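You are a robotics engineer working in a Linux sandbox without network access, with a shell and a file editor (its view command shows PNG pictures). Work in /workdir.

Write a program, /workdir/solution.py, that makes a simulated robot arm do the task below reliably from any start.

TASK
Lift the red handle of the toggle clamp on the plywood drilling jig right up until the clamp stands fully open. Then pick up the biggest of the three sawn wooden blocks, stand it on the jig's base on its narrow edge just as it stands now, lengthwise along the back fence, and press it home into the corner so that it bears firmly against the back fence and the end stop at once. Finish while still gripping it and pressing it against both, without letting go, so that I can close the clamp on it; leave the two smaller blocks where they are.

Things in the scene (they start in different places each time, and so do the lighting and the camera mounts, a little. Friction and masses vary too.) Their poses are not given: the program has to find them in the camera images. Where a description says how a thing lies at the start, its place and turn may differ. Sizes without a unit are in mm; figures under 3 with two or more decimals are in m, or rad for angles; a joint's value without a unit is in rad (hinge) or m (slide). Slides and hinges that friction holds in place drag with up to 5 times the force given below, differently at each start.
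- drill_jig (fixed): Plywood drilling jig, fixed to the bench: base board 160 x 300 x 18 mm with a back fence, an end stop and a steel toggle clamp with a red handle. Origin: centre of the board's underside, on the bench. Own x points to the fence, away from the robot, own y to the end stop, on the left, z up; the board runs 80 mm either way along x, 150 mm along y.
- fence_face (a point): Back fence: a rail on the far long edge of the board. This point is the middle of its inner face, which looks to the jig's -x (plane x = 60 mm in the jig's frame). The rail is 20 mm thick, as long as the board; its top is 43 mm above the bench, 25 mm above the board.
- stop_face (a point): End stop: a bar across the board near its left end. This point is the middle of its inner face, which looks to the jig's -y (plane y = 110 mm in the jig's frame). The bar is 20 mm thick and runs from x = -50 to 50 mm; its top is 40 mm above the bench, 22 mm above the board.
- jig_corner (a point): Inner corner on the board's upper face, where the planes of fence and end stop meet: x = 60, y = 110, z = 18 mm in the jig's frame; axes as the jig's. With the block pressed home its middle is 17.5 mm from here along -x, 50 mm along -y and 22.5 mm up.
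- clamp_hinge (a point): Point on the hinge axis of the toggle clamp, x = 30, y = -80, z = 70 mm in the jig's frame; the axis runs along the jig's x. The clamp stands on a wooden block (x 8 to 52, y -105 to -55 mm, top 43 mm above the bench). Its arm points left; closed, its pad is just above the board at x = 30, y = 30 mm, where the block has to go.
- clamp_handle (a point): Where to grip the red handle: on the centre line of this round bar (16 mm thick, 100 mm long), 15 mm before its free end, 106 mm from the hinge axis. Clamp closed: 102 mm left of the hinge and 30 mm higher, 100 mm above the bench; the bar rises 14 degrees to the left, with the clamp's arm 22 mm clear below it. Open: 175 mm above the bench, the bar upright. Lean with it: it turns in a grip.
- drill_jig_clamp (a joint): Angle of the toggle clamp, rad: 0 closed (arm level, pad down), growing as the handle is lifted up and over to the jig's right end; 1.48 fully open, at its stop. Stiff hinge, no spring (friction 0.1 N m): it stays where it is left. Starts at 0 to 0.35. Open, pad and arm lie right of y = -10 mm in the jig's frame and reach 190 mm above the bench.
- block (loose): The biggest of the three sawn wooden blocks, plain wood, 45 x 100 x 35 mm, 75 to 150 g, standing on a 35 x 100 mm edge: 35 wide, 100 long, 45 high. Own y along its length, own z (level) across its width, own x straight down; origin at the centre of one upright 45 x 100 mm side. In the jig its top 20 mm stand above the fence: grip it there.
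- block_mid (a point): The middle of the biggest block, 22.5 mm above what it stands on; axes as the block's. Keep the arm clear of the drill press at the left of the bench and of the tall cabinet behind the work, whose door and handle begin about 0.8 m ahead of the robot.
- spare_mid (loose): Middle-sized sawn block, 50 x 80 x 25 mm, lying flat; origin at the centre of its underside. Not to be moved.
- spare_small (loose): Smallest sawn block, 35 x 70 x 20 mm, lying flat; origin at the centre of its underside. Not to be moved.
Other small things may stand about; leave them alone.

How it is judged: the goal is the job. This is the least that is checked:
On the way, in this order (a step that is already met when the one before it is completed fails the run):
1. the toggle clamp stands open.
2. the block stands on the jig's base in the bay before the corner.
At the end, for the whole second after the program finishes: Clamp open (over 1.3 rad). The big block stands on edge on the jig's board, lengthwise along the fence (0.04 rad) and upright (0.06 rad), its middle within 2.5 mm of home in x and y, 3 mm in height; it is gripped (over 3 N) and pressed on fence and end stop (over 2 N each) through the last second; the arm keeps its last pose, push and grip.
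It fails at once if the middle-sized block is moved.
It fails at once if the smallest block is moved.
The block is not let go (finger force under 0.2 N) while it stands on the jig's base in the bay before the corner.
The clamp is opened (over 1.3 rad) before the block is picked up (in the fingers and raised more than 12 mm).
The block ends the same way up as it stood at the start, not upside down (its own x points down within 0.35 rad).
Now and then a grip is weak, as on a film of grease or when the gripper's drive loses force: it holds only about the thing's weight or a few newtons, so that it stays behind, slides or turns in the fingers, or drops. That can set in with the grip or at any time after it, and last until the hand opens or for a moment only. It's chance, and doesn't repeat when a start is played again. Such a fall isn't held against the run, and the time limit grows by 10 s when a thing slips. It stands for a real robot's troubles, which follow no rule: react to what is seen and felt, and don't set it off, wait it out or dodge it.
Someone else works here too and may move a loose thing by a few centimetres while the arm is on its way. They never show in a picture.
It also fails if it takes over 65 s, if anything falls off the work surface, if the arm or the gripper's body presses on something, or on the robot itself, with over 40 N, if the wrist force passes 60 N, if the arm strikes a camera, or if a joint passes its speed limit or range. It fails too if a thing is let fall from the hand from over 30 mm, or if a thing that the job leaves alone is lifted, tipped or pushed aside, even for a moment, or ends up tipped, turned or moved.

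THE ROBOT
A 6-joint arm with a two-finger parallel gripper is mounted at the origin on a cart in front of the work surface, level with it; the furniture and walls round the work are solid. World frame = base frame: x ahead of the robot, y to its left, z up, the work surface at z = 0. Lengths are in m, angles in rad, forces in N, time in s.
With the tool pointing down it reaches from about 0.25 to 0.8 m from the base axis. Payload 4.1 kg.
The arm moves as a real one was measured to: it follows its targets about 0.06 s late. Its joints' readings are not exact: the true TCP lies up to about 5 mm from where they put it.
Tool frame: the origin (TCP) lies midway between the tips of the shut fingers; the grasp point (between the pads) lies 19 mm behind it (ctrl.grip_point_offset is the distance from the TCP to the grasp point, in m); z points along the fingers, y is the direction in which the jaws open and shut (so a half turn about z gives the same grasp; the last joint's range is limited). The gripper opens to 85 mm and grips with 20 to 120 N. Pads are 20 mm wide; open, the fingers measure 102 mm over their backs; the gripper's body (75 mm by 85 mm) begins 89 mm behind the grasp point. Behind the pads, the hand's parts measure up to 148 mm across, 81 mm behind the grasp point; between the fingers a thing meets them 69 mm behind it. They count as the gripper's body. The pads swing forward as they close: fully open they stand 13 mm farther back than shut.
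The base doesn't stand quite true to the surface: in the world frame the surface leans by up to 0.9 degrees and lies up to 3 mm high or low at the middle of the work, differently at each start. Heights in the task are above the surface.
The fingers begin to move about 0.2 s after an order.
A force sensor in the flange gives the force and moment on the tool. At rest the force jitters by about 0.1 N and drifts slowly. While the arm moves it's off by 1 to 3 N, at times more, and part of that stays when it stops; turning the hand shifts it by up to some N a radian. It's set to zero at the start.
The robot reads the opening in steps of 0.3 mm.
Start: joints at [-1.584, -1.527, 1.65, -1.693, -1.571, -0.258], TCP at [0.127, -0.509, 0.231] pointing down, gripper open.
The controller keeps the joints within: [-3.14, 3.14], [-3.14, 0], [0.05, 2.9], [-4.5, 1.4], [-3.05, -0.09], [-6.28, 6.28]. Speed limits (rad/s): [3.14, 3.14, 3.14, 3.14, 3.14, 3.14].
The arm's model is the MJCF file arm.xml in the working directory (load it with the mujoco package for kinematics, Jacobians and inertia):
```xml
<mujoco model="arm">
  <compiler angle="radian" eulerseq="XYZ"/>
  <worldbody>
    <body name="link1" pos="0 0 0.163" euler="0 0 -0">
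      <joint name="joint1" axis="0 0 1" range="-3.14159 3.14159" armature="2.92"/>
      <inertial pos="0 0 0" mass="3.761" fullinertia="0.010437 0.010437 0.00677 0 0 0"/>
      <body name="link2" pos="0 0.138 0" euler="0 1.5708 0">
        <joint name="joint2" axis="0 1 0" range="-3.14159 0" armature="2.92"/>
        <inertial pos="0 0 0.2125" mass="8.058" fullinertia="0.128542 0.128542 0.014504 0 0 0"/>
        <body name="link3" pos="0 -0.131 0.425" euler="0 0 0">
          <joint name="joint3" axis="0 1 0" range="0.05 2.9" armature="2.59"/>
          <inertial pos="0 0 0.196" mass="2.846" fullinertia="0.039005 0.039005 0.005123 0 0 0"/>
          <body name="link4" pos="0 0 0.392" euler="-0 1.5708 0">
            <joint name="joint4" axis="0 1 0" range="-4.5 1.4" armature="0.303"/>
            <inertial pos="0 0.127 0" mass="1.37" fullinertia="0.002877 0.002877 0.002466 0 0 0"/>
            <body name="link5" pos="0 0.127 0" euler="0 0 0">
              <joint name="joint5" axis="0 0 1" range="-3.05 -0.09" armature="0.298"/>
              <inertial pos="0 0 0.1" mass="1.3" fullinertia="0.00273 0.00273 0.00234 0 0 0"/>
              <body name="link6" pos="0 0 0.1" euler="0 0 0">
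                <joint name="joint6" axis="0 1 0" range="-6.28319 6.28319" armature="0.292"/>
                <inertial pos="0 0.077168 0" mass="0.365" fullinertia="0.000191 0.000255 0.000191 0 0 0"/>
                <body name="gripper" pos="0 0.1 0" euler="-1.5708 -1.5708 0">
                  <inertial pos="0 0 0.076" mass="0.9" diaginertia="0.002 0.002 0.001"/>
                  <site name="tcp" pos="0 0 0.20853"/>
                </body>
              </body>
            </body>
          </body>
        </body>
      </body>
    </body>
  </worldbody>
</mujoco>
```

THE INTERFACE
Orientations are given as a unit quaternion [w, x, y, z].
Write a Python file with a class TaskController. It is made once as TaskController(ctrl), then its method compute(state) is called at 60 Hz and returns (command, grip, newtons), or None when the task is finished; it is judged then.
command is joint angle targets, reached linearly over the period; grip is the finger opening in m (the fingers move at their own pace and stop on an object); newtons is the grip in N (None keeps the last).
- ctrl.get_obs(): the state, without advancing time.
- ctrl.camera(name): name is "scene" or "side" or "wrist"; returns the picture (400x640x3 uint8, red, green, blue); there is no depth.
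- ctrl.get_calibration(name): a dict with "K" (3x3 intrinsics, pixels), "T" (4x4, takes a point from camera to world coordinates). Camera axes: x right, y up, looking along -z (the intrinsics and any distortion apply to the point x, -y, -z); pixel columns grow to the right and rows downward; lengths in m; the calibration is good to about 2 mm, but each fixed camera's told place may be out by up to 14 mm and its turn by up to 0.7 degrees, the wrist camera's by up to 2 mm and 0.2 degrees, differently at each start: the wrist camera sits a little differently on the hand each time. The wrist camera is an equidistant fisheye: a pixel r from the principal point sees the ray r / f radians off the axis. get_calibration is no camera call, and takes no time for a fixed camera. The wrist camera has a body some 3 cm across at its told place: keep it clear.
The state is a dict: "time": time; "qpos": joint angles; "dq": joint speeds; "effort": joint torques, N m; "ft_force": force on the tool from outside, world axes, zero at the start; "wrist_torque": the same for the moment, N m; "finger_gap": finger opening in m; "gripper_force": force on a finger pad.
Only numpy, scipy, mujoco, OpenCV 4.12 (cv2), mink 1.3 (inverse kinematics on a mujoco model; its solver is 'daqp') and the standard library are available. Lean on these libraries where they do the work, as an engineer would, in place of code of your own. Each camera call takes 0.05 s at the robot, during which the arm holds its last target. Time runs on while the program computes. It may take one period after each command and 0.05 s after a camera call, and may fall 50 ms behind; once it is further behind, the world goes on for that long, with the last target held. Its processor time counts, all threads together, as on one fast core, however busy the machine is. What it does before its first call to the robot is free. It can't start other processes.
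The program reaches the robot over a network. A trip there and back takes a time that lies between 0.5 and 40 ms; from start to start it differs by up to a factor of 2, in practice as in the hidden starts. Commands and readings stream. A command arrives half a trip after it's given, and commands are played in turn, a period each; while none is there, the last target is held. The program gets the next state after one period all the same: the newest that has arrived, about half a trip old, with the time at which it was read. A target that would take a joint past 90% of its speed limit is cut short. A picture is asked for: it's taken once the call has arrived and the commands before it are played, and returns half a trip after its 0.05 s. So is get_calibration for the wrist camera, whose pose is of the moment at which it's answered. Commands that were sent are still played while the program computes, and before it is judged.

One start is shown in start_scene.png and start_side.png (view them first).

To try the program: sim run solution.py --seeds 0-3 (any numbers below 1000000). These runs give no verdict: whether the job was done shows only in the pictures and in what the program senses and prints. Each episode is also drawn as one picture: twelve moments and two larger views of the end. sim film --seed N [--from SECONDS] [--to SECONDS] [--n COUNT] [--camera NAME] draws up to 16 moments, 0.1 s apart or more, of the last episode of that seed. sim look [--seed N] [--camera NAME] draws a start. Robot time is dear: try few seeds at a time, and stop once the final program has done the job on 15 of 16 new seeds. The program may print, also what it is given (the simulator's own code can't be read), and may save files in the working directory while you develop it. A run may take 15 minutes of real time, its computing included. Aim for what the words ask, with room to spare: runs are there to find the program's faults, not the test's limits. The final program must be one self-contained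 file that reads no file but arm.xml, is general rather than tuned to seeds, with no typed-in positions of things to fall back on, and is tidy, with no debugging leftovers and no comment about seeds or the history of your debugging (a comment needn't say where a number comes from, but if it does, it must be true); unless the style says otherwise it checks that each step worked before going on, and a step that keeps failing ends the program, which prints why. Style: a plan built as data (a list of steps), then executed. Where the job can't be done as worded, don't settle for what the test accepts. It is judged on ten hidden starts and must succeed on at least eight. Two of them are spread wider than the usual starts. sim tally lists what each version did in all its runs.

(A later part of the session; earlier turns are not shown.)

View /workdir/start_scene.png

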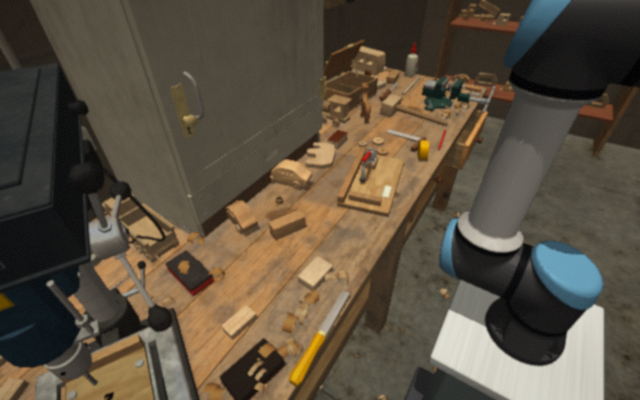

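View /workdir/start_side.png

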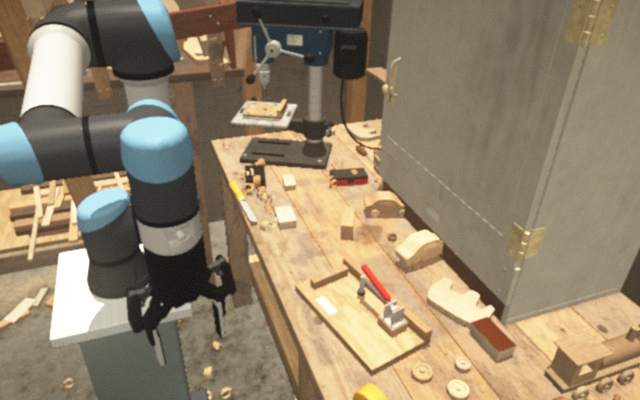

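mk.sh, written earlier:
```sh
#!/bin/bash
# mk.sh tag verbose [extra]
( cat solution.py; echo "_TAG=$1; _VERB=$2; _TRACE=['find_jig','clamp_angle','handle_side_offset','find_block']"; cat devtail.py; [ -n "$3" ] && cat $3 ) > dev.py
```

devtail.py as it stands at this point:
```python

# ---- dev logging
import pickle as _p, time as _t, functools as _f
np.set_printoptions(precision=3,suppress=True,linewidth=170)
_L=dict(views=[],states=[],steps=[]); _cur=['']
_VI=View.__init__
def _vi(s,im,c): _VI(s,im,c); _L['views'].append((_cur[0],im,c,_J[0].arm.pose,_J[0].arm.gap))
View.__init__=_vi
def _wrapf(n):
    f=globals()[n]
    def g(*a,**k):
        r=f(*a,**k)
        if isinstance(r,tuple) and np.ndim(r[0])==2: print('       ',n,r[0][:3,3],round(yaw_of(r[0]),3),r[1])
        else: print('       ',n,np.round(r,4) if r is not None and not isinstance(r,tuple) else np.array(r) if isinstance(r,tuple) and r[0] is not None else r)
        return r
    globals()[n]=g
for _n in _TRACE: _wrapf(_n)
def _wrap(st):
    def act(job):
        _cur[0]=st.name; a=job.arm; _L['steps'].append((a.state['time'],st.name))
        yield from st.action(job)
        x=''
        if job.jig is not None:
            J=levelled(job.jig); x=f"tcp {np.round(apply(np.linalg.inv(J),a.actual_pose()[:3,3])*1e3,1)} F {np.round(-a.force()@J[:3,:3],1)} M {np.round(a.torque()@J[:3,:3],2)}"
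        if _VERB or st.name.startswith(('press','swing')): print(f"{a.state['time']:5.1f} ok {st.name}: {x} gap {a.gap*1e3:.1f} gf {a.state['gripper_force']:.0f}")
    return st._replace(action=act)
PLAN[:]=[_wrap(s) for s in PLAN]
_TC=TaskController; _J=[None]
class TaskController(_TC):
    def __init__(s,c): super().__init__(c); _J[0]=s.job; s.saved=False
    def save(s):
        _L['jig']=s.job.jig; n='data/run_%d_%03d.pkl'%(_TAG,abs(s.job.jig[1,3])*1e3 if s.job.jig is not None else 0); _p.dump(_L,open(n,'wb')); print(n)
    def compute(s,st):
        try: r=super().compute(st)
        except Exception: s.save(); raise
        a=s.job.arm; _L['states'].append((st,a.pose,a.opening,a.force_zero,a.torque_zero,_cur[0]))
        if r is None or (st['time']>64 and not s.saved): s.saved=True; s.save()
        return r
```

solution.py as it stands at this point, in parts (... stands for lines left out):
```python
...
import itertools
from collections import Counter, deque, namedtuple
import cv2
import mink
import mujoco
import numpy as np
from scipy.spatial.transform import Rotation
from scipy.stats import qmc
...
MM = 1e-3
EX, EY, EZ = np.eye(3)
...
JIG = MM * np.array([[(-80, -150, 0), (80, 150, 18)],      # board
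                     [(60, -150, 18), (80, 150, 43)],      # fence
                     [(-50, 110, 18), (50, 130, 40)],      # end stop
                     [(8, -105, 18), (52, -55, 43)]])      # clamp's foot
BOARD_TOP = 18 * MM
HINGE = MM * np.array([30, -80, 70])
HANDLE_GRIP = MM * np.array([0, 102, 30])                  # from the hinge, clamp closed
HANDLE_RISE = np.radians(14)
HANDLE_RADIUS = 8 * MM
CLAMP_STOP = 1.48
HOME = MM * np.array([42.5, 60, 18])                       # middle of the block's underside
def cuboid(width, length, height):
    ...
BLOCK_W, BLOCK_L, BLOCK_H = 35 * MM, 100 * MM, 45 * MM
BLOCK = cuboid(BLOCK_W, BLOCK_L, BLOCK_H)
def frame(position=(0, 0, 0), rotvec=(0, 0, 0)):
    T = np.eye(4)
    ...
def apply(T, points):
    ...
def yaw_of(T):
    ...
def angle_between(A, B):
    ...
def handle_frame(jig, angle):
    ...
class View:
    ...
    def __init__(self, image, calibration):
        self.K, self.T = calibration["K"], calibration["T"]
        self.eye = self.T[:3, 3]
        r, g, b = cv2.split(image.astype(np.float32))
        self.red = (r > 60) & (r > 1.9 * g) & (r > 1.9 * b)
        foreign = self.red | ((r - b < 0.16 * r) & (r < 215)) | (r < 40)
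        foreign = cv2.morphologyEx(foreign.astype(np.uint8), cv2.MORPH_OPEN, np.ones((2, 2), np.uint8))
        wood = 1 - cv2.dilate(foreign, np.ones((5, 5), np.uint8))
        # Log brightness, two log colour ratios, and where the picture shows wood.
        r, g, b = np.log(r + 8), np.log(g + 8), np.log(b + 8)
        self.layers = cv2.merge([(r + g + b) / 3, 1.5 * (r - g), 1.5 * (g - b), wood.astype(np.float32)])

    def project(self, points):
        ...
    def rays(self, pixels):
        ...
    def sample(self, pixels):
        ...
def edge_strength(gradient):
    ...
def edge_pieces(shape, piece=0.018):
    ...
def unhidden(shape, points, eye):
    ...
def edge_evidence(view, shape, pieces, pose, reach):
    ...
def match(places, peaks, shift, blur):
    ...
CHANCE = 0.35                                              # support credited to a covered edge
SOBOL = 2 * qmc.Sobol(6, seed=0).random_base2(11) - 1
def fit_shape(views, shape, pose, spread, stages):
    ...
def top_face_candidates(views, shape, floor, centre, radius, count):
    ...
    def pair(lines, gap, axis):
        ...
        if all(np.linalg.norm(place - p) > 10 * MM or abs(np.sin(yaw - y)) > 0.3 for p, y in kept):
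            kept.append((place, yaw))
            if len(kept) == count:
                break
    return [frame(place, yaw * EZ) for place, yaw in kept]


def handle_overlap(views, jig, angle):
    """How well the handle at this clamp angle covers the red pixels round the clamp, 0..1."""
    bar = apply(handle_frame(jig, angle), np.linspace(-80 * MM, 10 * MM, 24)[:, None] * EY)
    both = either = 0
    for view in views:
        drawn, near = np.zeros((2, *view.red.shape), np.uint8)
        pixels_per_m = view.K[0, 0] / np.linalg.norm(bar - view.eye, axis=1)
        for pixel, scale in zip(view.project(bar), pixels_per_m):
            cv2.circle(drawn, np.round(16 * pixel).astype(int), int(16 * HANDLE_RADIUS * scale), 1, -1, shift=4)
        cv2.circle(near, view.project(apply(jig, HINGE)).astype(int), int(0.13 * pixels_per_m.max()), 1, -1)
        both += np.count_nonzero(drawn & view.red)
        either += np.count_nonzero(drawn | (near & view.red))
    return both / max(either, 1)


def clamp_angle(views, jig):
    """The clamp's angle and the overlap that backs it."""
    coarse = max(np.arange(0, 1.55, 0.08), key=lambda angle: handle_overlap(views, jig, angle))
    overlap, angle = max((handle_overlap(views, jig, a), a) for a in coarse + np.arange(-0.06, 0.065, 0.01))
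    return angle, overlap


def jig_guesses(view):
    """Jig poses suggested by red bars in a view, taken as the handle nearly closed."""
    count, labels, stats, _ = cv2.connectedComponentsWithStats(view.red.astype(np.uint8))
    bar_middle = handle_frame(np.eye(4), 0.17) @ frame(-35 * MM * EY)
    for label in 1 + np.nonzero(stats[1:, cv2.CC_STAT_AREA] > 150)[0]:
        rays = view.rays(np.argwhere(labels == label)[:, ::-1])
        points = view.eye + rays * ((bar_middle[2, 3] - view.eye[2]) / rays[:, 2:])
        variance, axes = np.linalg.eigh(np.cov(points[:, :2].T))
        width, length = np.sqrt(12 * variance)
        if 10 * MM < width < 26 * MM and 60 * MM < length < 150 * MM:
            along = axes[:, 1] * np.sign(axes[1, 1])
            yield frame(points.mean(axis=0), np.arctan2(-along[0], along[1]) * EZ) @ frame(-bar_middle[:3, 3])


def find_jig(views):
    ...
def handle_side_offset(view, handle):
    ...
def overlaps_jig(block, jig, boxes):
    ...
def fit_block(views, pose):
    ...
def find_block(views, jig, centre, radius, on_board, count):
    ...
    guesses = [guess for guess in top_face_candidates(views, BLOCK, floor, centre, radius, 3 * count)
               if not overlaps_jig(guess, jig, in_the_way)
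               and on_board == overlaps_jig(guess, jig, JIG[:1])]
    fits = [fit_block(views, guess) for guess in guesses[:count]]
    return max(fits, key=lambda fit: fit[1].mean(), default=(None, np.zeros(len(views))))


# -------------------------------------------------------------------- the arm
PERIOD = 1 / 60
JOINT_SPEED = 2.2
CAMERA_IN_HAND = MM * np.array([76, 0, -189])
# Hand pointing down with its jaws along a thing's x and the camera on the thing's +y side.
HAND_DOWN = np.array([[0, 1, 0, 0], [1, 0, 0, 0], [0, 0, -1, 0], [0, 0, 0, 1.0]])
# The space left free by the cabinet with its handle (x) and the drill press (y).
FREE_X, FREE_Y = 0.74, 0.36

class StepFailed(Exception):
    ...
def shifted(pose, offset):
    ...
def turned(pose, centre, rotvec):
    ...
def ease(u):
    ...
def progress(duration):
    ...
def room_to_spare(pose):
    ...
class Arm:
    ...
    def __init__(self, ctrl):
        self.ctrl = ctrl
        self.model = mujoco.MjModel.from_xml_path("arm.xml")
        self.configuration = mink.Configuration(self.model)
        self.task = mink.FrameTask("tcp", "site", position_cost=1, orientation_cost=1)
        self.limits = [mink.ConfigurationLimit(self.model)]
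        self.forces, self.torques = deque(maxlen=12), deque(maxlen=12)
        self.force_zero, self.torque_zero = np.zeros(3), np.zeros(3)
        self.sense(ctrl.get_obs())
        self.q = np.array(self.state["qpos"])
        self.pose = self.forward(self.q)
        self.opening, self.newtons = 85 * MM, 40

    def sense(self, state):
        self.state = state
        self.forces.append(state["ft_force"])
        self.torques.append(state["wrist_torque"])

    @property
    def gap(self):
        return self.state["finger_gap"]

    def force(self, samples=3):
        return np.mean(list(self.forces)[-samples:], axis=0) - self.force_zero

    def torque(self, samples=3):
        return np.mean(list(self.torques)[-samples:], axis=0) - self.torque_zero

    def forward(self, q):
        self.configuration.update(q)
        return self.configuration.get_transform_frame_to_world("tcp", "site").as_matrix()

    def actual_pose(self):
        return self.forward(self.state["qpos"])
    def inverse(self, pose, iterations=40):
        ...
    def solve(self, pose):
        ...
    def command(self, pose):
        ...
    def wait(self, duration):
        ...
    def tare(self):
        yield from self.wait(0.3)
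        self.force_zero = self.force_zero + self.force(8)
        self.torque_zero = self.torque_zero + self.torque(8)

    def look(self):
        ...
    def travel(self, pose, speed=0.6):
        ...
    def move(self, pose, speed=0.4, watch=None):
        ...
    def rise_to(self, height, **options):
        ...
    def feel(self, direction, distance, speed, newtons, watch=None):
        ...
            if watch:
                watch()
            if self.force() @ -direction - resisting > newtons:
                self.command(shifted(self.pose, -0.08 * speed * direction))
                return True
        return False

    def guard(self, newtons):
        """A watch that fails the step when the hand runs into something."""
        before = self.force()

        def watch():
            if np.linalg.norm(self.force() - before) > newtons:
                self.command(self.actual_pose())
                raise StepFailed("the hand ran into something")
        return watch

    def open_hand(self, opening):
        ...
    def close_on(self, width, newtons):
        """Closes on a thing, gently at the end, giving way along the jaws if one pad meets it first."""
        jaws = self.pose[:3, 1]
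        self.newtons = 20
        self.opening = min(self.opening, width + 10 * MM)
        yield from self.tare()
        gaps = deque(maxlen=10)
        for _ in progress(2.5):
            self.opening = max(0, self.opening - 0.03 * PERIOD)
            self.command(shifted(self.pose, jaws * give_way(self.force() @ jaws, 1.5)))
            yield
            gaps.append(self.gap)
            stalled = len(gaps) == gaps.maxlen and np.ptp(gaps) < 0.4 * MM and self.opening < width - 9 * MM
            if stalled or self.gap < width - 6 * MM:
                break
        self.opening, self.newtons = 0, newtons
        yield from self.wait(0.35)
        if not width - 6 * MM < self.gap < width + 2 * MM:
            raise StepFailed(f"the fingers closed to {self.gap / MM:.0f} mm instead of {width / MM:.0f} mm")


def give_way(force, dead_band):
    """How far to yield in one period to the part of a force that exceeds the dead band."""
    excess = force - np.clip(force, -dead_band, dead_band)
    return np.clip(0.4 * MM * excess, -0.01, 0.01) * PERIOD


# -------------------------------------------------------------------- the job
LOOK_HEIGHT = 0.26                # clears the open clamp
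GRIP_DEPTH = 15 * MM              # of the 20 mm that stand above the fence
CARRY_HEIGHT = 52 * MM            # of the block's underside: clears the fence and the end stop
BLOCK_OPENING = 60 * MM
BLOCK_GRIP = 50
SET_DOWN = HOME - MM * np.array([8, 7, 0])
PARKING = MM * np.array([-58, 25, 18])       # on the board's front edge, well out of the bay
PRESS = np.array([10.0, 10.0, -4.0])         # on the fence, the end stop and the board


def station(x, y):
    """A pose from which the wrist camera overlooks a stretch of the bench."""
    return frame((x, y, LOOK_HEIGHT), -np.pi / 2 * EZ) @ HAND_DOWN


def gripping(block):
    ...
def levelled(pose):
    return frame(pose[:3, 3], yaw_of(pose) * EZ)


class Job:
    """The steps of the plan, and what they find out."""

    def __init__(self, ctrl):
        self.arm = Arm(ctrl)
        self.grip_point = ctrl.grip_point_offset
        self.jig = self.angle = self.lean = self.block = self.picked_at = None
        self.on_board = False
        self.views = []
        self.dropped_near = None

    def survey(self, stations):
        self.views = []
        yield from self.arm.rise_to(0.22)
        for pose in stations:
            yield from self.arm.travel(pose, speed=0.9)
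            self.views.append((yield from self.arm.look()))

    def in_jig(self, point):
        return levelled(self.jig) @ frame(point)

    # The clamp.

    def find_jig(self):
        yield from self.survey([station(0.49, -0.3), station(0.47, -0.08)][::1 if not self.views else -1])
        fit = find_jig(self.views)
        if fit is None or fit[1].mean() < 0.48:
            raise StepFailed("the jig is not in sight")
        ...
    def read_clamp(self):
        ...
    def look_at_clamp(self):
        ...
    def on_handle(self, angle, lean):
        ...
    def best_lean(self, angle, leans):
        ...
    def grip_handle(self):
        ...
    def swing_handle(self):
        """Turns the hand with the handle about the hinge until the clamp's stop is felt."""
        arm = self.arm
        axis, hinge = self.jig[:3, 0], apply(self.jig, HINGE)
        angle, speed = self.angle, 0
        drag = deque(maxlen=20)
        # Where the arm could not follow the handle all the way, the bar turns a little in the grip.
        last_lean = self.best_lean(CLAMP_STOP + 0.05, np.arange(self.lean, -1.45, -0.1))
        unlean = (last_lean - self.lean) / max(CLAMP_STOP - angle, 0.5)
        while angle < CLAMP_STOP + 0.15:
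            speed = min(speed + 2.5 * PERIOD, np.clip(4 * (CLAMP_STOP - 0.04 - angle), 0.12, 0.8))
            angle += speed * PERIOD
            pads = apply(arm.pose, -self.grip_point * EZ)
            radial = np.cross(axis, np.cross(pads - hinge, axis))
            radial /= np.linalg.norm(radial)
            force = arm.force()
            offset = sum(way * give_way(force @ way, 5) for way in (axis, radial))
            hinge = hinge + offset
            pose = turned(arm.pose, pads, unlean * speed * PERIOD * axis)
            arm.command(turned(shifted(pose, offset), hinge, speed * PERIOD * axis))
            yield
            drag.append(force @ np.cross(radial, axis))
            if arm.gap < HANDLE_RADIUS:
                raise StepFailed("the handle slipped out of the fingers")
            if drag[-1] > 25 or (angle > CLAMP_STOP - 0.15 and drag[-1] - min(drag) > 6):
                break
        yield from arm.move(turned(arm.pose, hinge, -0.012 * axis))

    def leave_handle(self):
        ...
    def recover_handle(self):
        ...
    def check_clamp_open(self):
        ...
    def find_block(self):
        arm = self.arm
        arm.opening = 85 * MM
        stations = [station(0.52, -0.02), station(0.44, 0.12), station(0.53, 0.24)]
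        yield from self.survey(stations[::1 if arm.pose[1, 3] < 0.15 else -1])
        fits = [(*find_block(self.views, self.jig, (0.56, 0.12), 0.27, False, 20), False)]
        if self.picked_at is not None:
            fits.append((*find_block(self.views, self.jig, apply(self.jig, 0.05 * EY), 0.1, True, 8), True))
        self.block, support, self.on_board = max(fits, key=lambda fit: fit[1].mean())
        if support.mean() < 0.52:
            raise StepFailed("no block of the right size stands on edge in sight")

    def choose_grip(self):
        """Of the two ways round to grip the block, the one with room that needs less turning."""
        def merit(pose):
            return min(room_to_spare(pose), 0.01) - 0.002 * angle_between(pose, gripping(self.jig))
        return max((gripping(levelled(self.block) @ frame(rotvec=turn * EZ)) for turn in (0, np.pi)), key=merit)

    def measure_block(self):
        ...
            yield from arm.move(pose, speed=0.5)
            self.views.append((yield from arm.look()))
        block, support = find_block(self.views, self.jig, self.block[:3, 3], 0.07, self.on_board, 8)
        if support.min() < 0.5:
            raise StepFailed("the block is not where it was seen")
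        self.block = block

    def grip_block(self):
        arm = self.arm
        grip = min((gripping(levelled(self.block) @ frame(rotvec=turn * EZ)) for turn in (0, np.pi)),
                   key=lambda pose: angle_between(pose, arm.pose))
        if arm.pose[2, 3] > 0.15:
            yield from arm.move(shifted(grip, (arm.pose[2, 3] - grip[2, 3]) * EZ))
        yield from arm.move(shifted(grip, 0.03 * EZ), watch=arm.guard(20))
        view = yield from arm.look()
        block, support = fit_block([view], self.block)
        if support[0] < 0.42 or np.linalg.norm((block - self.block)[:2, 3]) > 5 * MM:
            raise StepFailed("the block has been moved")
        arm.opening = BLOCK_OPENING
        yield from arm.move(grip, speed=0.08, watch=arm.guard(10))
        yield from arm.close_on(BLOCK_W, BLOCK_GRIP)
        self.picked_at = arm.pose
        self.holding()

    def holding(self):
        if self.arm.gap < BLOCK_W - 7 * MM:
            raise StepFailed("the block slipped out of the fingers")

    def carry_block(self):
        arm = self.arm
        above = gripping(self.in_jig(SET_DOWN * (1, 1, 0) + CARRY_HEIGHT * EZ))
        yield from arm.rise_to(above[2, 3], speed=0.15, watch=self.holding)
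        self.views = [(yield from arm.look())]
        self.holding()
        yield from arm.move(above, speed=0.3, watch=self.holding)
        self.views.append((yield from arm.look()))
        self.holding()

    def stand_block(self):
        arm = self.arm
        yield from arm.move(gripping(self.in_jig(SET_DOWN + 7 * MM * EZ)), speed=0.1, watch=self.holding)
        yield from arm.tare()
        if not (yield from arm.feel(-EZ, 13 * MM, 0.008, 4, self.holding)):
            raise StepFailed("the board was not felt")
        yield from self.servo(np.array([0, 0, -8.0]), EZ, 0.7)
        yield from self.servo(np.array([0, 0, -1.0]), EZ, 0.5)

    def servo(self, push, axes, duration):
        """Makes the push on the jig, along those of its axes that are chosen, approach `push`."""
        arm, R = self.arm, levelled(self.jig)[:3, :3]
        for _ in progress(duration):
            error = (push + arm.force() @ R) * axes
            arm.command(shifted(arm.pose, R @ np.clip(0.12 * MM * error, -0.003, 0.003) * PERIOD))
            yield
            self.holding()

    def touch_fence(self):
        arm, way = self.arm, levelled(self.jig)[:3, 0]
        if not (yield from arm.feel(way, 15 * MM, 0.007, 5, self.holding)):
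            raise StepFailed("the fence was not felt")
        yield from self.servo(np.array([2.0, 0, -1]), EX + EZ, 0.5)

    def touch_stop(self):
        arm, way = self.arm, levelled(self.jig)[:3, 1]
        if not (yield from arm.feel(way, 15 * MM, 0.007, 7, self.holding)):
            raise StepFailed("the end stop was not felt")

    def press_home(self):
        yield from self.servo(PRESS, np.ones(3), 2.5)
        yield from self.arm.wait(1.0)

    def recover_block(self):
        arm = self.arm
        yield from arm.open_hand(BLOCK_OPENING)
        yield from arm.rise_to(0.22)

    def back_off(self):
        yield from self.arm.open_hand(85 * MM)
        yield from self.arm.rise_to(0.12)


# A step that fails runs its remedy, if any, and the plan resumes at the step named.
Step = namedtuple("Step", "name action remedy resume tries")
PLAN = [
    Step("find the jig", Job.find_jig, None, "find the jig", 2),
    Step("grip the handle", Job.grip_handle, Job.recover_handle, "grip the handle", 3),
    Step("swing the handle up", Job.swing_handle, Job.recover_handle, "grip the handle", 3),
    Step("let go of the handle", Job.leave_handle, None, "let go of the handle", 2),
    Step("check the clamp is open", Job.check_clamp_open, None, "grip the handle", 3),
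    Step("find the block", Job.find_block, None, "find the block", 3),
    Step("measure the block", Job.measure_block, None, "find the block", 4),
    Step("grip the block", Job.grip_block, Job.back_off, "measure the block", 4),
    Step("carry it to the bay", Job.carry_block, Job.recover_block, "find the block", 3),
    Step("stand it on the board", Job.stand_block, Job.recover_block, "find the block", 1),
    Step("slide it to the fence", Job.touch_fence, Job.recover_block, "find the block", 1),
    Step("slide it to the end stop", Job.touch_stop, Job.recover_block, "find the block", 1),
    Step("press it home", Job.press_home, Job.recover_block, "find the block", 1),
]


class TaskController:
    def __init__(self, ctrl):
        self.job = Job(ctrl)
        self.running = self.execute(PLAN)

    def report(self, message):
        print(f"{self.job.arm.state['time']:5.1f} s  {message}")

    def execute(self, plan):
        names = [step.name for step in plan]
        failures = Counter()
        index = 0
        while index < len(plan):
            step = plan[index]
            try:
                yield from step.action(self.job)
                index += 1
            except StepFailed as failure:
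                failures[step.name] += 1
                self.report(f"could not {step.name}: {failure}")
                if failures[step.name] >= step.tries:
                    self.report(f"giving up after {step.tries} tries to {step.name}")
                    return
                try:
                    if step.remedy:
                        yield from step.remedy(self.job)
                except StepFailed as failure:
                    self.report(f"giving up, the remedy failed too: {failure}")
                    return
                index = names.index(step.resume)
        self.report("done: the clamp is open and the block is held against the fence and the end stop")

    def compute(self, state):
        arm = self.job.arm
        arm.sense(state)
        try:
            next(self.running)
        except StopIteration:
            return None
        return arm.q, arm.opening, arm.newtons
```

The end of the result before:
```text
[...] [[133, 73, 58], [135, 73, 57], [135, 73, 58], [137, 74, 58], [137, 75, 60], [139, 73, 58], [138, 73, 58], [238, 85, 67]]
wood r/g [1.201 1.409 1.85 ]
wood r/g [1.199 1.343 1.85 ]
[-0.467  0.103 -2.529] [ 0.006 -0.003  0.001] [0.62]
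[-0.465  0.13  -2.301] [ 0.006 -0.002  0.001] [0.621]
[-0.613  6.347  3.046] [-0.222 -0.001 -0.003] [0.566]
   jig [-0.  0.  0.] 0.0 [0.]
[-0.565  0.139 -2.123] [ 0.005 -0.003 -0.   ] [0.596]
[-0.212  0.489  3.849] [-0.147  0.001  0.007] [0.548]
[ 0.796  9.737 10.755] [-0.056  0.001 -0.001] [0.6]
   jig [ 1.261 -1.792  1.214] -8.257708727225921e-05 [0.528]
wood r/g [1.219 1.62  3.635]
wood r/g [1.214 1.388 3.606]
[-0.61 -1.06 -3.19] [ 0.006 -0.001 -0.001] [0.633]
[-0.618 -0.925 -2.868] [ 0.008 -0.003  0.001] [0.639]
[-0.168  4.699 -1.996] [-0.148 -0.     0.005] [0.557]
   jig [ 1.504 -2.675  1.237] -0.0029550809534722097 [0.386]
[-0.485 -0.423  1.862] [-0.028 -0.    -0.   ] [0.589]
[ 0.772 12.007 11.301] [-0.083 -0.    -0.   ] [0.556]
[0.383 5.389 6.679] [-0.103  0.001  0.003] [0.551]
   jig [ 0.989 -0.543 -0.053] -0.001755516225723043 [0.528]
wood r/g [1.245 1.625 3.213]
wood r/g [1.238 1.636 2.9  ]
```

```bash
cd /workdir; python - <<'E'
s=open('solution.py').read()
def rep(a,b):
    global s
    assert s.count(a)==1,(s.count(a),a); s=s.replace(a,b)
def between(a,b,new):
    global s
    i=s.index(a); j=s.index(b,i); s=s[:i]+new+s[j:]
rep("self.red = (r > 60) & (r > 1.9 * g) & (r > 1.9 * b)","self.red = (r > 60) & (r > 1.5 * g) & (r - g > 2.2 * (g - b))")
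between("def handle_overlap","def jig_guesses",'''def handle_mask(view, jig, angles, radius):
    """The pixels that the handle covers at any of these clamp angles."""
    mask = np.zeros(view.red.shape, np.uint8)
    for angle in angles:
        bar = apply(handle_frame(jig, angle), np.linspace(-80 * MM, 10 * MM, 24)[:, None] * EY)
        sizes = radius * view.K[0, 0] / np.linalg.norm(bar - view.eye, axis=1)
        for pixel, size in zip(view.project(bar), sizes):
            cv2.circle(mask, np.round(16 * pixel).astype(int), int(16 * size), 1, -1, shift=4)
    return mask > 0


def clamp_angle(views, jig):
    """The clamp's angle, and how well the handle then overlaps the red pixels (0..1)."""
    angles = np.arange(0, 1.55, 0.08)
    reds = [view.red & handle_mask(view, jig, angles, 2 * HANDLE_RADIUS) for view in views]

    def overlap(angle):
        masks = [handle_mask(view, jig, [angle], HANDLE_RADIUS) for view in views]
        return np.count_nonzero(np.logical_and(masks, reds)) / max(np.count_nonzero(np.logical_or(masks, reds)), 1)

    angle = max(max(angles, key=overlap) + np.arange(-0.06, 0.065, 0.01), key=overlap)
    return angle, overlap(angle)


''')
rep("""        self.forces, self.torques = deque(maxlen=12), deque(maxlen=12)
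        self.force_zero, self.torque_zero = np.zeros(3), np.zeros(3)
""","""        self.forces = deque(maxlen=12)
        self.force_zero = np.zeros(3)
""")
rep("""        self.torques.append(state["wrist_torque"])
""","")
between("    def torque(self","    def forward","")
rep("        self.torque_zero = self.torque_zero + self.torque(8)\n","")
rep("""    def force(self, samples=3):""","""    @property
    def squeeze(self):
        return self.state["gripper_force"]

    def force(self, samples=3):""")
rep('''        """A watch that fails the step when the hand runs into something."""
        before = self.force()

        def watch():
''','''        """A watch that fails the step when the hand runs into something."""
        before = self.force()

        def watch():
            if also:
                also()
''')
rep("def guard(self, newtons):","def guard(self, newtons, also=None):")
rep('''instead of {width / MM:.0f} mm")
''','''instead of {width / MM:.0f} mm")
        if self.squeeze < 0.4 * newtons:
            raise StepFailed(f"the fingers grip with only {self.squeeze:.0f} N")
''')
between("LOOK_HEIGHT = 0.26","def station",'''LOOK_HEIGHT = 0.26                          # of the fingertips: clears the open clamp
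GRIP_DEPTH = 15 * MM                        # of the 20 mm that stand above the fence
CARRY_HEIGHT = 55 * MM                      # of the block's underside: clears fence and end stop
BLOCK_OPENING = 60 * MM
BLOCK_GRIP, SEATING_GRIP = 50, 20
SET_DOWN = HOME - MM * np.array([8, 9, 0])
PARKING = MM * np.array([-58, 35, 18])      # at the board's front edge, well out of the bay
# Pushes in newtons along the jig's x (fence), y (end stop) and z (board). The fence is loaded
# first, so that friction on the end stop cannot hold the block off it.
FENCE_PUSH = np.array([14.0, 6.0, -3.0])
FINAL_PUSH = np.array([14.0, 13.0, -3.0])


''')
rep("        self.dropped_near = None\n","")
rep("""    # The clamp.
""","""    def tool_in_jig(self):
        return apply(np.linalg.inv(levelled(self.jig)), self.arm.actual_pose()[:3, 3])

    # The clamp.
""")
rep("if drag[-1] > 25 or (angle > CLAMP_STOP - 0.15 and drag[-1] - min(drag) > 6):","near_stop = angle > max(CLAMP_STOP - 0.15, self.angle + 0.1)\n            if drag[-1] > 22 or (near_stop and drag[-1] - min(drag) > 6):")
rep("(0.56, 0.12), 0.27, False, 20)","(0.56, 0.12), 0.29, False, 20)")
between("    def grip_block(self):","class TaskController",'''    def grip_block(self):
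        arm = self.arm
        grip = min(grips(self.block), key=lambda pose: angle_between(pose, arm.pose))
        if arm.pose[2, 3] > 0.15:
            yield from arm.move(shifted(grip, (arm.pose[2, 3] - grip[2, 3]) * EZ))
        yield from arm.move(shifted(grip, 0.03 * EZ), watch=arm.guard(20))
        view = yield from arm.look()
        if block_has_moved(view, self.block, self.jig, self.on_board):
            raise StepFailed("the block has been moved")
        arm.opening = BLOCK_OPENING
        yield from arm.move(grip, speed=0.07, watch=arm.guard(10))
        yield from arm.close_on(BLOCK_W, BLOCK_GRIP)
        self.picked_at = arm.pose

    def back_off(self):
        yield from self.arm.open_hand(85 * MM)
        yield from self.arm.rise_to(0.21 if self.on_board else 0.12)

    def has_block(self):
        return self.arm.gap > BLOCK_W - 7 * MM

    def holding(self):
        if not self.has_block():
            raise StepFailed("the block slipped out of the fingers")

    def carry_block(self):
        arm = self.arm
        above = gripping(self.in_jig(SET_DOWN + (CARRY_HEIGHT - BOARD_TOP) * EZ))
        yield from arm.rise_to(above[2, 3], speed=0.15, watch=self.holding)
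        yield from arm.tare()
        self.holding()
        yield from arm.move(above, speed=0.3, watch=arm.guard(12, self.holding))

    def lower_block(self, rest):
        """Lowers the block until it touches down; it may hang lower than the pose `rest` implies."""
        arm = self.arm
        if arm.pose[2, 3] > rest[2, 3] + GRIP_DEPTH:
            yield from arm.move(shifted(rest, (GRIP_DEPTH - 2 * MM) * EZ), 0.1, arm.guard(12, self.holding))
            yield from arm.tare()
        distance = max(arm.pose[2, 3] - rest[2, 3] + 5 * MM, MM)
        if not (yield from arm.feel(-EZ, distance, 0.009, 4, self.holding)):
            raise StepFailed("nothing bears the block, or it slides in the fingers")

    def stand_block(self):
        """Sets the block down and presses it flat under a lighter grip, in which it can turn."""
        arm = self.arm
        rest = gripping(self.in_jig(SET_DOWN))
        yield from self.lower_block(rest)
        arm.newtons = SEATING_GRIP
        yield from arm.wait(0.3)
        distance = max(arm.pose[2, 3] - rest[2, 3] + 5 * MM, MM)
        seated = yield from arm.feel(-EZ, distance, 0.004, 10 - arm.force()[2], self.holding)
        arm.newtons = BLOCK_GRIP
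        if not seated:
            raise StepFailed("the block slides in the fingers")
        yield from self.push(-2 * EZ, EZ, 0.8)
        if arm.pose[2, 3] - rest[2, 3] > 8 * MM:
            raise StepFailed("the block has slid down to the fingertips")

    def push_on_jig(self, samples=3):
        return -self.arm.force(samples) @ levelled(self.jig)[:3, :3]

    def push(self, goal, axes, duration):
        """Brings the push along the chosen axes of the jig towards `goal`."""
        arm, start = self.arm, self.arm.pose
        gains = MM * np.array([0.3, 0.3, 0.12]) * axes
        for _ in progress(duration):
            velocity = np.clip(gains * (goal - self.push_on_jig()), -3 * MM, 3 * MM)
            arm.command(shifted(arm.pose, levelled(self.jig)[:3, :3] @ velocity * PERIOD))
            yield
            self.holding()
            if np.abs(arm.pose - start)[:3, 3].max() > 4 * MM:
                raise StepFailed("the block gives way in the fingers")

    def slide_to(self, axis, tolerance, name):
        """Slides the block along an axis of the jig until it meets the named face."""
        if not (yield from self.arm.feel(levelled(self.jig)[:3, axis], 17 * MM, 0.007, 6, self.holding)):
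            raise StepFailed(f"the {name} was not felt, or the block slides in the fingers")
        if abs(self.tool_in_jig()[axis] - HOME[axis]) > tolerance:
            raise StepFailed(f"something stopped the hand away from where the {name} should")

    def touch_fence(self):
        yield from self.slide_to(0, 5.5 * MM, "fence")
        yield from self.push(np.array([3.0, 0.0, -2.0]), EX + EZ, 0.5)

    def touch_stop(self):
        yield from self.slide_to(1, 8 * MM, "end stop")

    def press_home(self):
        arm = self.arm
        yield from self.push(FENCE_PUSH, 1, 1.2)
        for _ in range(3):
            yield from self.push(FINAL_PUSH, 1, 1.2)
            yield from arm.wait(0.8)
            self.holding()
            if (self.push_on_jig(12)[:2] > 0.8 * FINAL_PUSH[:2]).all() and arm.squeeze > 0.4 * BLOCK_GRIP:
                return
        raise StepFailed("the push on the fence and the end stop does not hold")

    def put_block_down(self):
        """Stands the block somewhere outside the bay, if it is still in hand, to grip it afresh."""
        arm = self.arm
        arm.newtons = BLOCK_GRIP
        try:
            self.holding()
            in_bay = np.linalg.norm((self.tool_in_jig() - HOME)[:2]) < 30 * MM
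            rest = gripping(self.in_jig(PARKING)) if in_bay else self.picked_at
            height = arm.actual_pose()[2, 3] + MM - rest[2, 3]
            yield from arm.move(shifted(arm.actual_pose(), MM * EZ), watch=self.holding)
            yield from arm.move(shifted(rest, height * EZ), speed=0.15, watch=arm.guard(20, self.holding))
            yield from arm.tare()
            yield from self.lower_block(rest)
        except StepFailed:
            pass                                           # it is down already, one way or another
        yield from arm.open_hand(BLOCK_OPENING)
        yield from arm.rise_to(0.22)


# When a step fails, its remedy (if any) runs and the plan resumes at the step that `resume` names:
# the first after its first failure, and so on. When they are used up, the program gives up.
Step = namedtuple("Step", "name action remedy resume")
REGRIP_HANDLE = ["grip the handle"] * 3
REGRIP_BLOCK = ["find the block"] * 2
PLAN = [
    Step("find the jig", Job.find_jig, None, ["find the jig"] * 2),
    Step("grip the handle", Job.grip_handle, Job.recover_handle, REGRIP_HANDLE),
    Step("swing the handle up", Job.swing_handle, Job.recover_handle, REGRIP_HANDLE),
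    Step("let go of the handle", Job.leave_handle, None, []),
    Step("check the clamp is open", Job.check_clamp_open, None, REGRIP_HANDLE),
    Step("find the block", Job.find_block, None, ["find the block"] * 2),
    Step("measure the block", Job.measure_block, None, ["measure the block", "find the block"] * 2),
    Step("grip the block", Job.grip_block, Job.back_off, ["measure the block"] * 3),
    Step("carry it to the bay", Job.carry_block, Job.put_block_down, REGRIP_BLOCK),
    Step("stand it on the board", Job.stand_block, Job.put_block_down, REGRIP_BLOCK),
    Step("slide it to the fence", Job.touch_fence, Job.put_block_down, REGRIP_BLOCK),
    Step("slide it to the end stop", Job.touch_stop, Job.put_block_down, REGRIP_BLOCK),
    Step("press it home", Job.press_home, Job.put_block_down, REGRIP_BLOCK),
]


''')
rep('''                failures[step.name] += 1
                self.report(f"could not {step.name}: {failure}")
                if failures[step.name] >= step.tries:
                    self.report(f"giving up after {step.tries} tries to {step.name}")
                    return
''','''                self.report(f"could not {step.name}: {failure}")
                if failures[step.name] == len(step.resume):
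                    self.report(f"giving up: every try to {step.name} has failed")
                    return
''')
rep("                index = names.index(step.resume)\n","                index = names.index(step.resume[failures[step.name]])\n                failures[step.name] += 1\n")
rep("max((gripping(levelled(self.block) @ frame(rotvec=turn * EZ)) for turn in (0, np.pi)), key=merit)","max(grips(self.block), key=merit)")
rep('''    return frame(pose[:3, 3], yaw_of(pose) * EZ)
''','''    return frame(pose[:3, 3], yaw_of(pose) * EZ)


def grips(block):
    """The two ways round to grip a standing block."""
    return [gripping(levelled(block) @ frame(rotvec=turn * EZ)) for turn in (0, np.pi)]
''')
rep('''

# -------------------------------------------------------------------- the arm''','''

def block_has_moved(view, block, jig, on_board):
    """Whether a view fails to show the block at its pose, or shows it better elsewhere."""
    here, (support_here,) = fit_block([view], block)
    best, (support_best,) = find_block([view], jig, block[:3, 3], 0.06, on_board, 6)
    if support_best > support_here + 0.05:
        here = best
    shift = np.linalg.norm((here - block)[:2, 3])
    return support_here < 0.42 or shift > 5 * MM or abs(np.sin(yaw_of(here) - yaw_of(block))) > 0.08


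# -------------------------------------------------------------------- the arm''')
open('solution.py','w').write(s)
d=open('devtail.py').read()
d=d.replace(" M {np.round(a.torque()@J[:3,:3],2)}","").replace("a.torque_zero","np.zeros(3)").replace("('press','swing')","('press','swing','stand')")
open('devtail.py','w').write(d)
E
sed -i "s/'find_block'\]/'find_block','block_has_moved']/" mk.sh; ./mk.sh 3 0; sim run dev.py --seeds 3-8
```

```text
seed 3: stopped at 20.00 s: the program stopped with an error, or used up its computing time (20.0 s, 0.78 s of it while the program computed)
  peaks (forces smoothed over 0.04 s; joint_speed as a share of its limit): {'wrist_N': 18.8, 'joint_speed': 0.69}; upsets: ['block was moved 25 mm at 1.7 s']
  printed:
    Traceback (most recent call last):
    numpy._core._exceptions._UFuncOutputCastingError: Cannot cast ufunc 'multiply' output from dtype('float64') to dtype('bool') with casting rule 'same_kind'
    
    During handling of the above exception, another exception occurred:
    
    Traceback (most recent call last):
      File "/workdir/dev.py", line 944, in compute
        try: r=super().compute(st)
               ~~~~~~~~~~~~~~~^^^^
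      File "/workdir/dev.py", line 906, in compute
        next(self.running)
        ~~~~^^^^^^^^^^^^^^
      File "/workdir/dev.py", line 885, in execute
        yield from step.action(self.job)
      File "/workdir/dev.py", line 931, in act
        yield from st.action(job)
      File "/workdir/dev.py", line 737, in grip_block
        if block_has_moved(view, self.block, self.jig, self.on_board):
           ~~~~~~~~~~~~~~~^^^^^^^^^^^^^^^^^^^^^^^^^^^^^^^^^^^^^^^^^^^
      File "/workdir/dev.py", line 924, in g
        else: print('       ',n,np.round(r,4) if r is not None and not isinstance(r,tuple) else np.array(r) if isinstance(r,tuple) and r[0] is not None else r)
                                ~~~~~~~~^^^^^
    numpy._core._exceptions._UFuncOutputCastingError: Cannot cast ufunc 'multiply' output from dtype('float64') to dtype('bool') with casting rule 'same_kind'
            find_jig [ 0.529 -0.243 -0.001] 0.186 [0.688 0.629]
            clamp_angle [0.05  0.829]
            handle_side_offset -0.0024
      9.5 ok swing the handle up: tcp [ 25.1 -91.7 157.8] F [ 6.7 -7.5  5.2] gap 13.6 gf 34
            clamp_angle [1.49  0.774]
            find_block [ 0.563  0.106 -0.001] 0.49 [0.628 0.731 0.719]
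            find_block [0.561 0.104 0.001] 0.496 [0.531 0.618]
            find_block [0.561 0.104 0.001] 0.493 [0.677]
    data/run_3_243.pkl
seed 4: stopped at 19.89 s: the program stopped with an error, or used up its computing time (19.89 s, 1.17 s of it while the program computed)
  peaks (forces smoothed over 0.04 s; joint_speed as a share of its limit): {'wrist_N': 16.84, 'joint_speed': 0.69}
  printed:
    Traceback (most recent call last):
    numpy._core._exceptions._UFuncOutputCastingError: Cannot cast ufunc 'multiply' output from dtype('float64') to dtype('bool') with casting rule 'same_kind'
    
    During handling of the above exception, another exception occurred:
    
    Traceback (most recent call last):
      File "/workdir/dev.py", line 944, in compute
        try: r=super().compute(st)
               ~~~~~~~~~~~~~~~^^^^
      File "/workdir/dev.py", line 906, in compute
        next(self.running)
        ~~~~^^^^^^^^^^^^^^
      File "/workdir/dev.py", line 885, in execute
        yield from step.action(self.job)
      File "/workdir/dev.py", line 931, in act
        yield from st.action(job)
      File "/workdir/dev.py", line 737, in grip_block
        if block_has_moved(view, self.block, self.jig, self.on_board):
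           ~~~~~~~~~~~~~~~^^^^^^^^^^^^^^^^^^^^^^^^^^^^^^^^^^^^^^^^^^^
      File "/workdir/dev.py", line 924, in g
        else: print('       ',n,np.round(r,4) if r is not None and not isinstance(r,tuple) else np.array(r) if isinstance(r,tuple) and r[0] is not None else r)
                                ~~~~~~~~^^^^^
    numpy._core._exceptions._UFuncOutputCastingError: Cannot cast ufunc 'multiply' output from dtype('float64') to dtype('bool') with casting rule 'same_kind'
            find_jig [ 0.567 -0.206  0.003] 0.037 [0.738 0.503]
            clamp_angle [0.3   0.756]
            handle_side_offset 0.0008
      9.5 ok swing the handle up: tcp [ 29.3 -95.6 159.6] F [ 5.1 -4.2 -5. ] gap 13.0 gf 36
            clamp_angle [1.47  0.749]
            find_block [0.622 0.197 0.004] 0.23 [0.609 0.73  0.682]
            find_block [0.62  0.197 0.003] 0.23 [0.691 0.7  ]
            find_block [0.62  0.197 0.001] 0.236 [0.694]
    data/run_3_205.pkl
seed 5: stopped at 18.66 s: the program stopped with an error, or used up its computing time (18.66 s, 0.8 s of it while the program computed)
  peaks (forces smoothed over 0.04 s; joint_speed as a share of its limit): {'wrist_N': 19.7, 'joint_speed': 0.69}
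  printed:
    Traceback (most recent call last):
    numpy._core._exceptions._UFuncOutputCastingError: Cannot cast ufunc 'multiply' output from dtype('float64') to dtype('bool') with casting rule 'same_kind'
    
    During handling of the above exception, another exception occurred:
    
    Traceback (most recent call last):
      File "/workdir/dev.py", line 944, in compute
        try: r=super().compute(st)
               ~~~~~~~~~~~~~~~^^^^
      File "/workdir/dev.py", line 906, in compute
        next(self.running)
        ~~~~^^^^^^^^^^^^^^
      File "/workdir/dev.py", line 885, in execute
        yield from step.action(self.job)
      File "/workdir/dev.py", line 931, in act
        yield from st.action(job)
      File "/workdir/dev.py", line 737, in grip_block
        if block_has_moved(view, self.block, self.jig, self.on_board):
           ~~~~~~~~~~~~~~~^^^^^^^^^^^^^^^^^^^^^^^^^^^^^^^^^^^^^^^^^^^
      File "/workdir/dev.py", line 924, in g
        else: print('       ',n,np.round(r,4) if r is not None and not isinstance(r,tuple) else np.array(r) if isinstance(r,tuple) and r[0] is not None else r)
                                ~~~~~~~~^^^^^
    numpy._core._exceptions._UFuncOutputCastingError: Cannot cast ufunc 'multiply' output from dtype('float64') to dtype('bool') with casting rule 'same_kind'
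            find_jig [ 0.49  -0.217 -0.002] 0.094 [0.606 0.714]
            clamp_angle [0.04 0.83]
            handle_side_offset -0.0024
      9.3 ok swing the handle up: tcp [ 25.9 -91.8 156.5] F [ 3.3 -5.8  5.1] gap 13.6 gf 34
            clamp_angle [1.47  0.826]
            find_block [0.682 0.164 0.002] 2.639 [0.725 0.665 0.817]
            find_block [0.68  0.165 0.004] 2.642 [0.727 0.689]
            find_block [0.679 0.164 0.001] 2.644 [0.738]
    data/run_3_216.pkl
seed 6: stopped at 19.03 s: the program stopped with an error, or used up its computing time (19.03 s, 0.78 s of it while the program computed)
  peaks (forces smoothed over 0.04 s; joint_speed as a share of its limit): {'wrist_N': 17.55, 'joint_speed': 0.69}
  printed:
    Traceback (most recent call last):
    numpy._core._exceptions._UFuncOutputCastingError: Cannot cast ufunc 'multiply' output from dtype('float64') to dtype('bool') with casting rule 'same_kind'
    
    During handling of the above exception, another exception occurred:
    
    Traceback (most recent call last):
      File "/workdir/dev.py", line 944, in compute
        try: r=super().compute(st)
               ~~~~~~~~~~~~~~~^^^^
      File "/workdir/dev.py", line 906, in compute
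        next(self.running)
        ~~~~^^^^^^^^^^^^^^
      File "/workdir/dev.py", line 885, in execute
        yield from step.action(self.job)
      File "/workdir/dev.py", line 931, in act
        yield from st.action(job)
      File "/workdir/dev.py", line 737, in grip_block
        if block_has_moved(view, self.block, self.jig, self.on_board):
           ~~~~~~~~~~~~~~~^^^^^^^^^^^^^^^^^^^^^^^^^^^^^^^^^^^^^^^^^^^
      File "/workdir/dev.py", line 924, in g
        else: print('       ',n,np.round(r,4) if r is not None and not isinstance(r,tuple) else np.array(r) if isinstance(r,tuple) and r[0] is not None else r)
                                ~~~~~~~~^^^^^
    numpy._core._exceptions._UFuncOutputCastingError: Cannot cast ufunc 'multiply' output from dtype('float64') to dtype('bool') with casting rule 'same_kind'
            find_jig [ 0.497 -0.245  0.006] 0.125 [0.666 0.612]
            clamp_angle [0.33  0.813]
            handle_side_offset -0.0
      9.0 ok swing the handle up: tcp [ 29.2 -90.1 156.3] F [ 6.4 -8.2  5.3] gap 13.6 gf 34
            clamp_angle [1.47  0.833]
            find_block [0.6   0.184 0.004] 0.329 [0.599 0.668 0.732]
            find_block [0.599 0.183 0.007] 0.337 [0.704 0.681]
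            find_block [0.599 0.182 0.004] 0.33 [0.667]
    data/run_3_245.pkl
seed 7: stopped at 20.10 s: the program stopped with an error, or used up its computing time (20.1 s, 0.84 s of it while the program computed)
  peaks (forces smoothed over 0.04 s; joint_speed as a share of its limit): {'wrist_N': 15.67, 'joint_speed': 0.69}
  printed:
    Traceback (most recent call last):
    numpy._core._exceptions._UFuncOutputCastingError: Cannot cast ufunc 'multiply' output from dtype('float64') to dtype('bool') with casting rule 'same_kind'
    
    During handling of the above exception, another exception occurred:
    
    Traceback (most recent call last):
      File "/workdir/dev.py", line 944, in compute
        try: r=super().compute(st)
               ~~~~~~~~~~~~~~~^^^^
      File "/workdir/dev.py", line 906, in compute
        next(self.running)
        ~~~~^^^^^^^^^^^^^^
      File "/workdir/dev.py", line 885, in execute
        yield from step.action(self.job)
      File "/workdir/dev.py", line 931, in act
        yield from st.action(job)
      File "/workdir/dev.py", line 737, in grip_block
        if block_has_moved(view, self.block, self.jig, self.on_board):
           ~~~~~~~~~~~~~~~^^^^^^^^^^^^^^^^^^^^^^^^^^^^^^^^^^^^^^^^^^^
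      File "/workdir/dev.py", line 924, in g
        else: print('       ',n,np.round(r,4) if r is not None and not isinstance(r,tuple) else np.array(r) if isinstance(r,tuple) and r[0] is not None else r)
                                ~~~~~~~~^^^^^
    numpy._core._exceptions._UFuncOutputCastingError: Cannot cast ufunc 'multiply' output from dtype('float64') to dtype('bool') with casting rule 'same_kind'
            find_jig [ 0.485 -0.274  0.001] 0.081 [0.684 0.775]
            clamp_angle [0.14  0.815]
            handle_side_offset -0.0024
      9.7 ok swing the handle up: tcp [ 25.1 -94.9 157.7] F [ 6.2 -4.7  4.1] gap 13.3 gf 34
            clamp_angle [1.49  0.793]
            find_block [0.525 0.014 0.001] 0.148 [0.404 0.736 0.739]
            find_block [0.522 0.013 0.003] 0.149 [0.639 0.659]
            find_block [0.522 0.013 0.003] 0.143 [0.751]
    data/run_3_274.pkl
seed 8: stopped at 18.56 s: the program stopped with an error, or used up its computing time (18.56 s, 0.64 s of it while the program computed)
  peaks (forces smoothed over 0.04 s; joint_speed as a share of its limit): {'wrist_N': 19.1, 'joint_speed': 0.69}; upsets: ['block was moved 16 mm at 16.5 s']
  printed:
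    Traceback (most recent call last):
    numpy._core._exceptions._UFuncOutputCastingError: Cannot cast ufunc 'multiply' output from dtype('float64') to dtype('bool') with casting rule 'same_kind'
    
    During handling of the above exception, another exception occurred:
    
    Traceback (most recent call last):
      File "/workdir/dev.py", line 944, in compute
        try: r=super().compute(st)
               ~~~~~~~~~~~~~~~^^^^
      File "/workdir/dev.py", line 906, in compute
        next(self.running)
        ~~~~^^^^^^^^^^^^^^
      File "/workdir/dev.py", line 885, in execute
        yield from step.action(self.job)
      File "/workdir/dev.py", line 931, in act
        yield from st.action(job)
      File "/workdir/dev.py", line 737, in grip_block
        if block_has_moved(view, self.block, self.jig, self.on_board):
           ~~~~~~~~~~~~~~~^^^^^^^^^^^^^^^^^^^^^^^^^^^^^^^^^^^^^^^^^^^
      File "/workdir/dev.py", line 924, in g
        else: print('       ',n,np.round(r,4) if r is not None and not isinstance(r,tuple) else np.array(r) if isinstance(r,tuple) and r[0] is not None else r)
                                ~~~~~~~~^^^^^
    numpy._core._exceptions._UFuncOutputCastingError: Cannot cast ufunc 'multiply' output from dtype('float64') to dtype('bool') with casting rule 'same_kind'
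            find_jig [ 0.499 -0.179  0.001] 0.247 [0.745 0.699]
            clamp_angle [0.34  0.828]
            handle_side_offset -0.0016
      9.2 ok swing the handle up: tcp [ 29.6 -91.5 158.9] F [ 5.6 -6.7 -1.7] gap 13.6 gf 35
            clamp_angle [1.49  0.793]
            find_block [0.506 0.151 0.   ] 2.338 [0.685 0.764 0.737]
            find_block [0.514 0.165 0.002] 2.343 [0.738 0.712]
            find_block [0.513 0.164 0.   ] 2.338 [0.779]
    data/run_3_179.pkl
seed 3 drawn, picture: /workdir/pics/film_18_3.png
seed 4 drawn, picture: /workdir/pics/film_18_4.png
seed 5 drawn, picture: /workdir/pics/film_18_5.png
seed 6 drawn, picture: /workdir/pics/film_18_6.png
seed 7 drawn, picture: /workdir/pics/film_18_7.png
seed 8 drawn, picture: /workdir/pics/film_18_8.png
6 run
```

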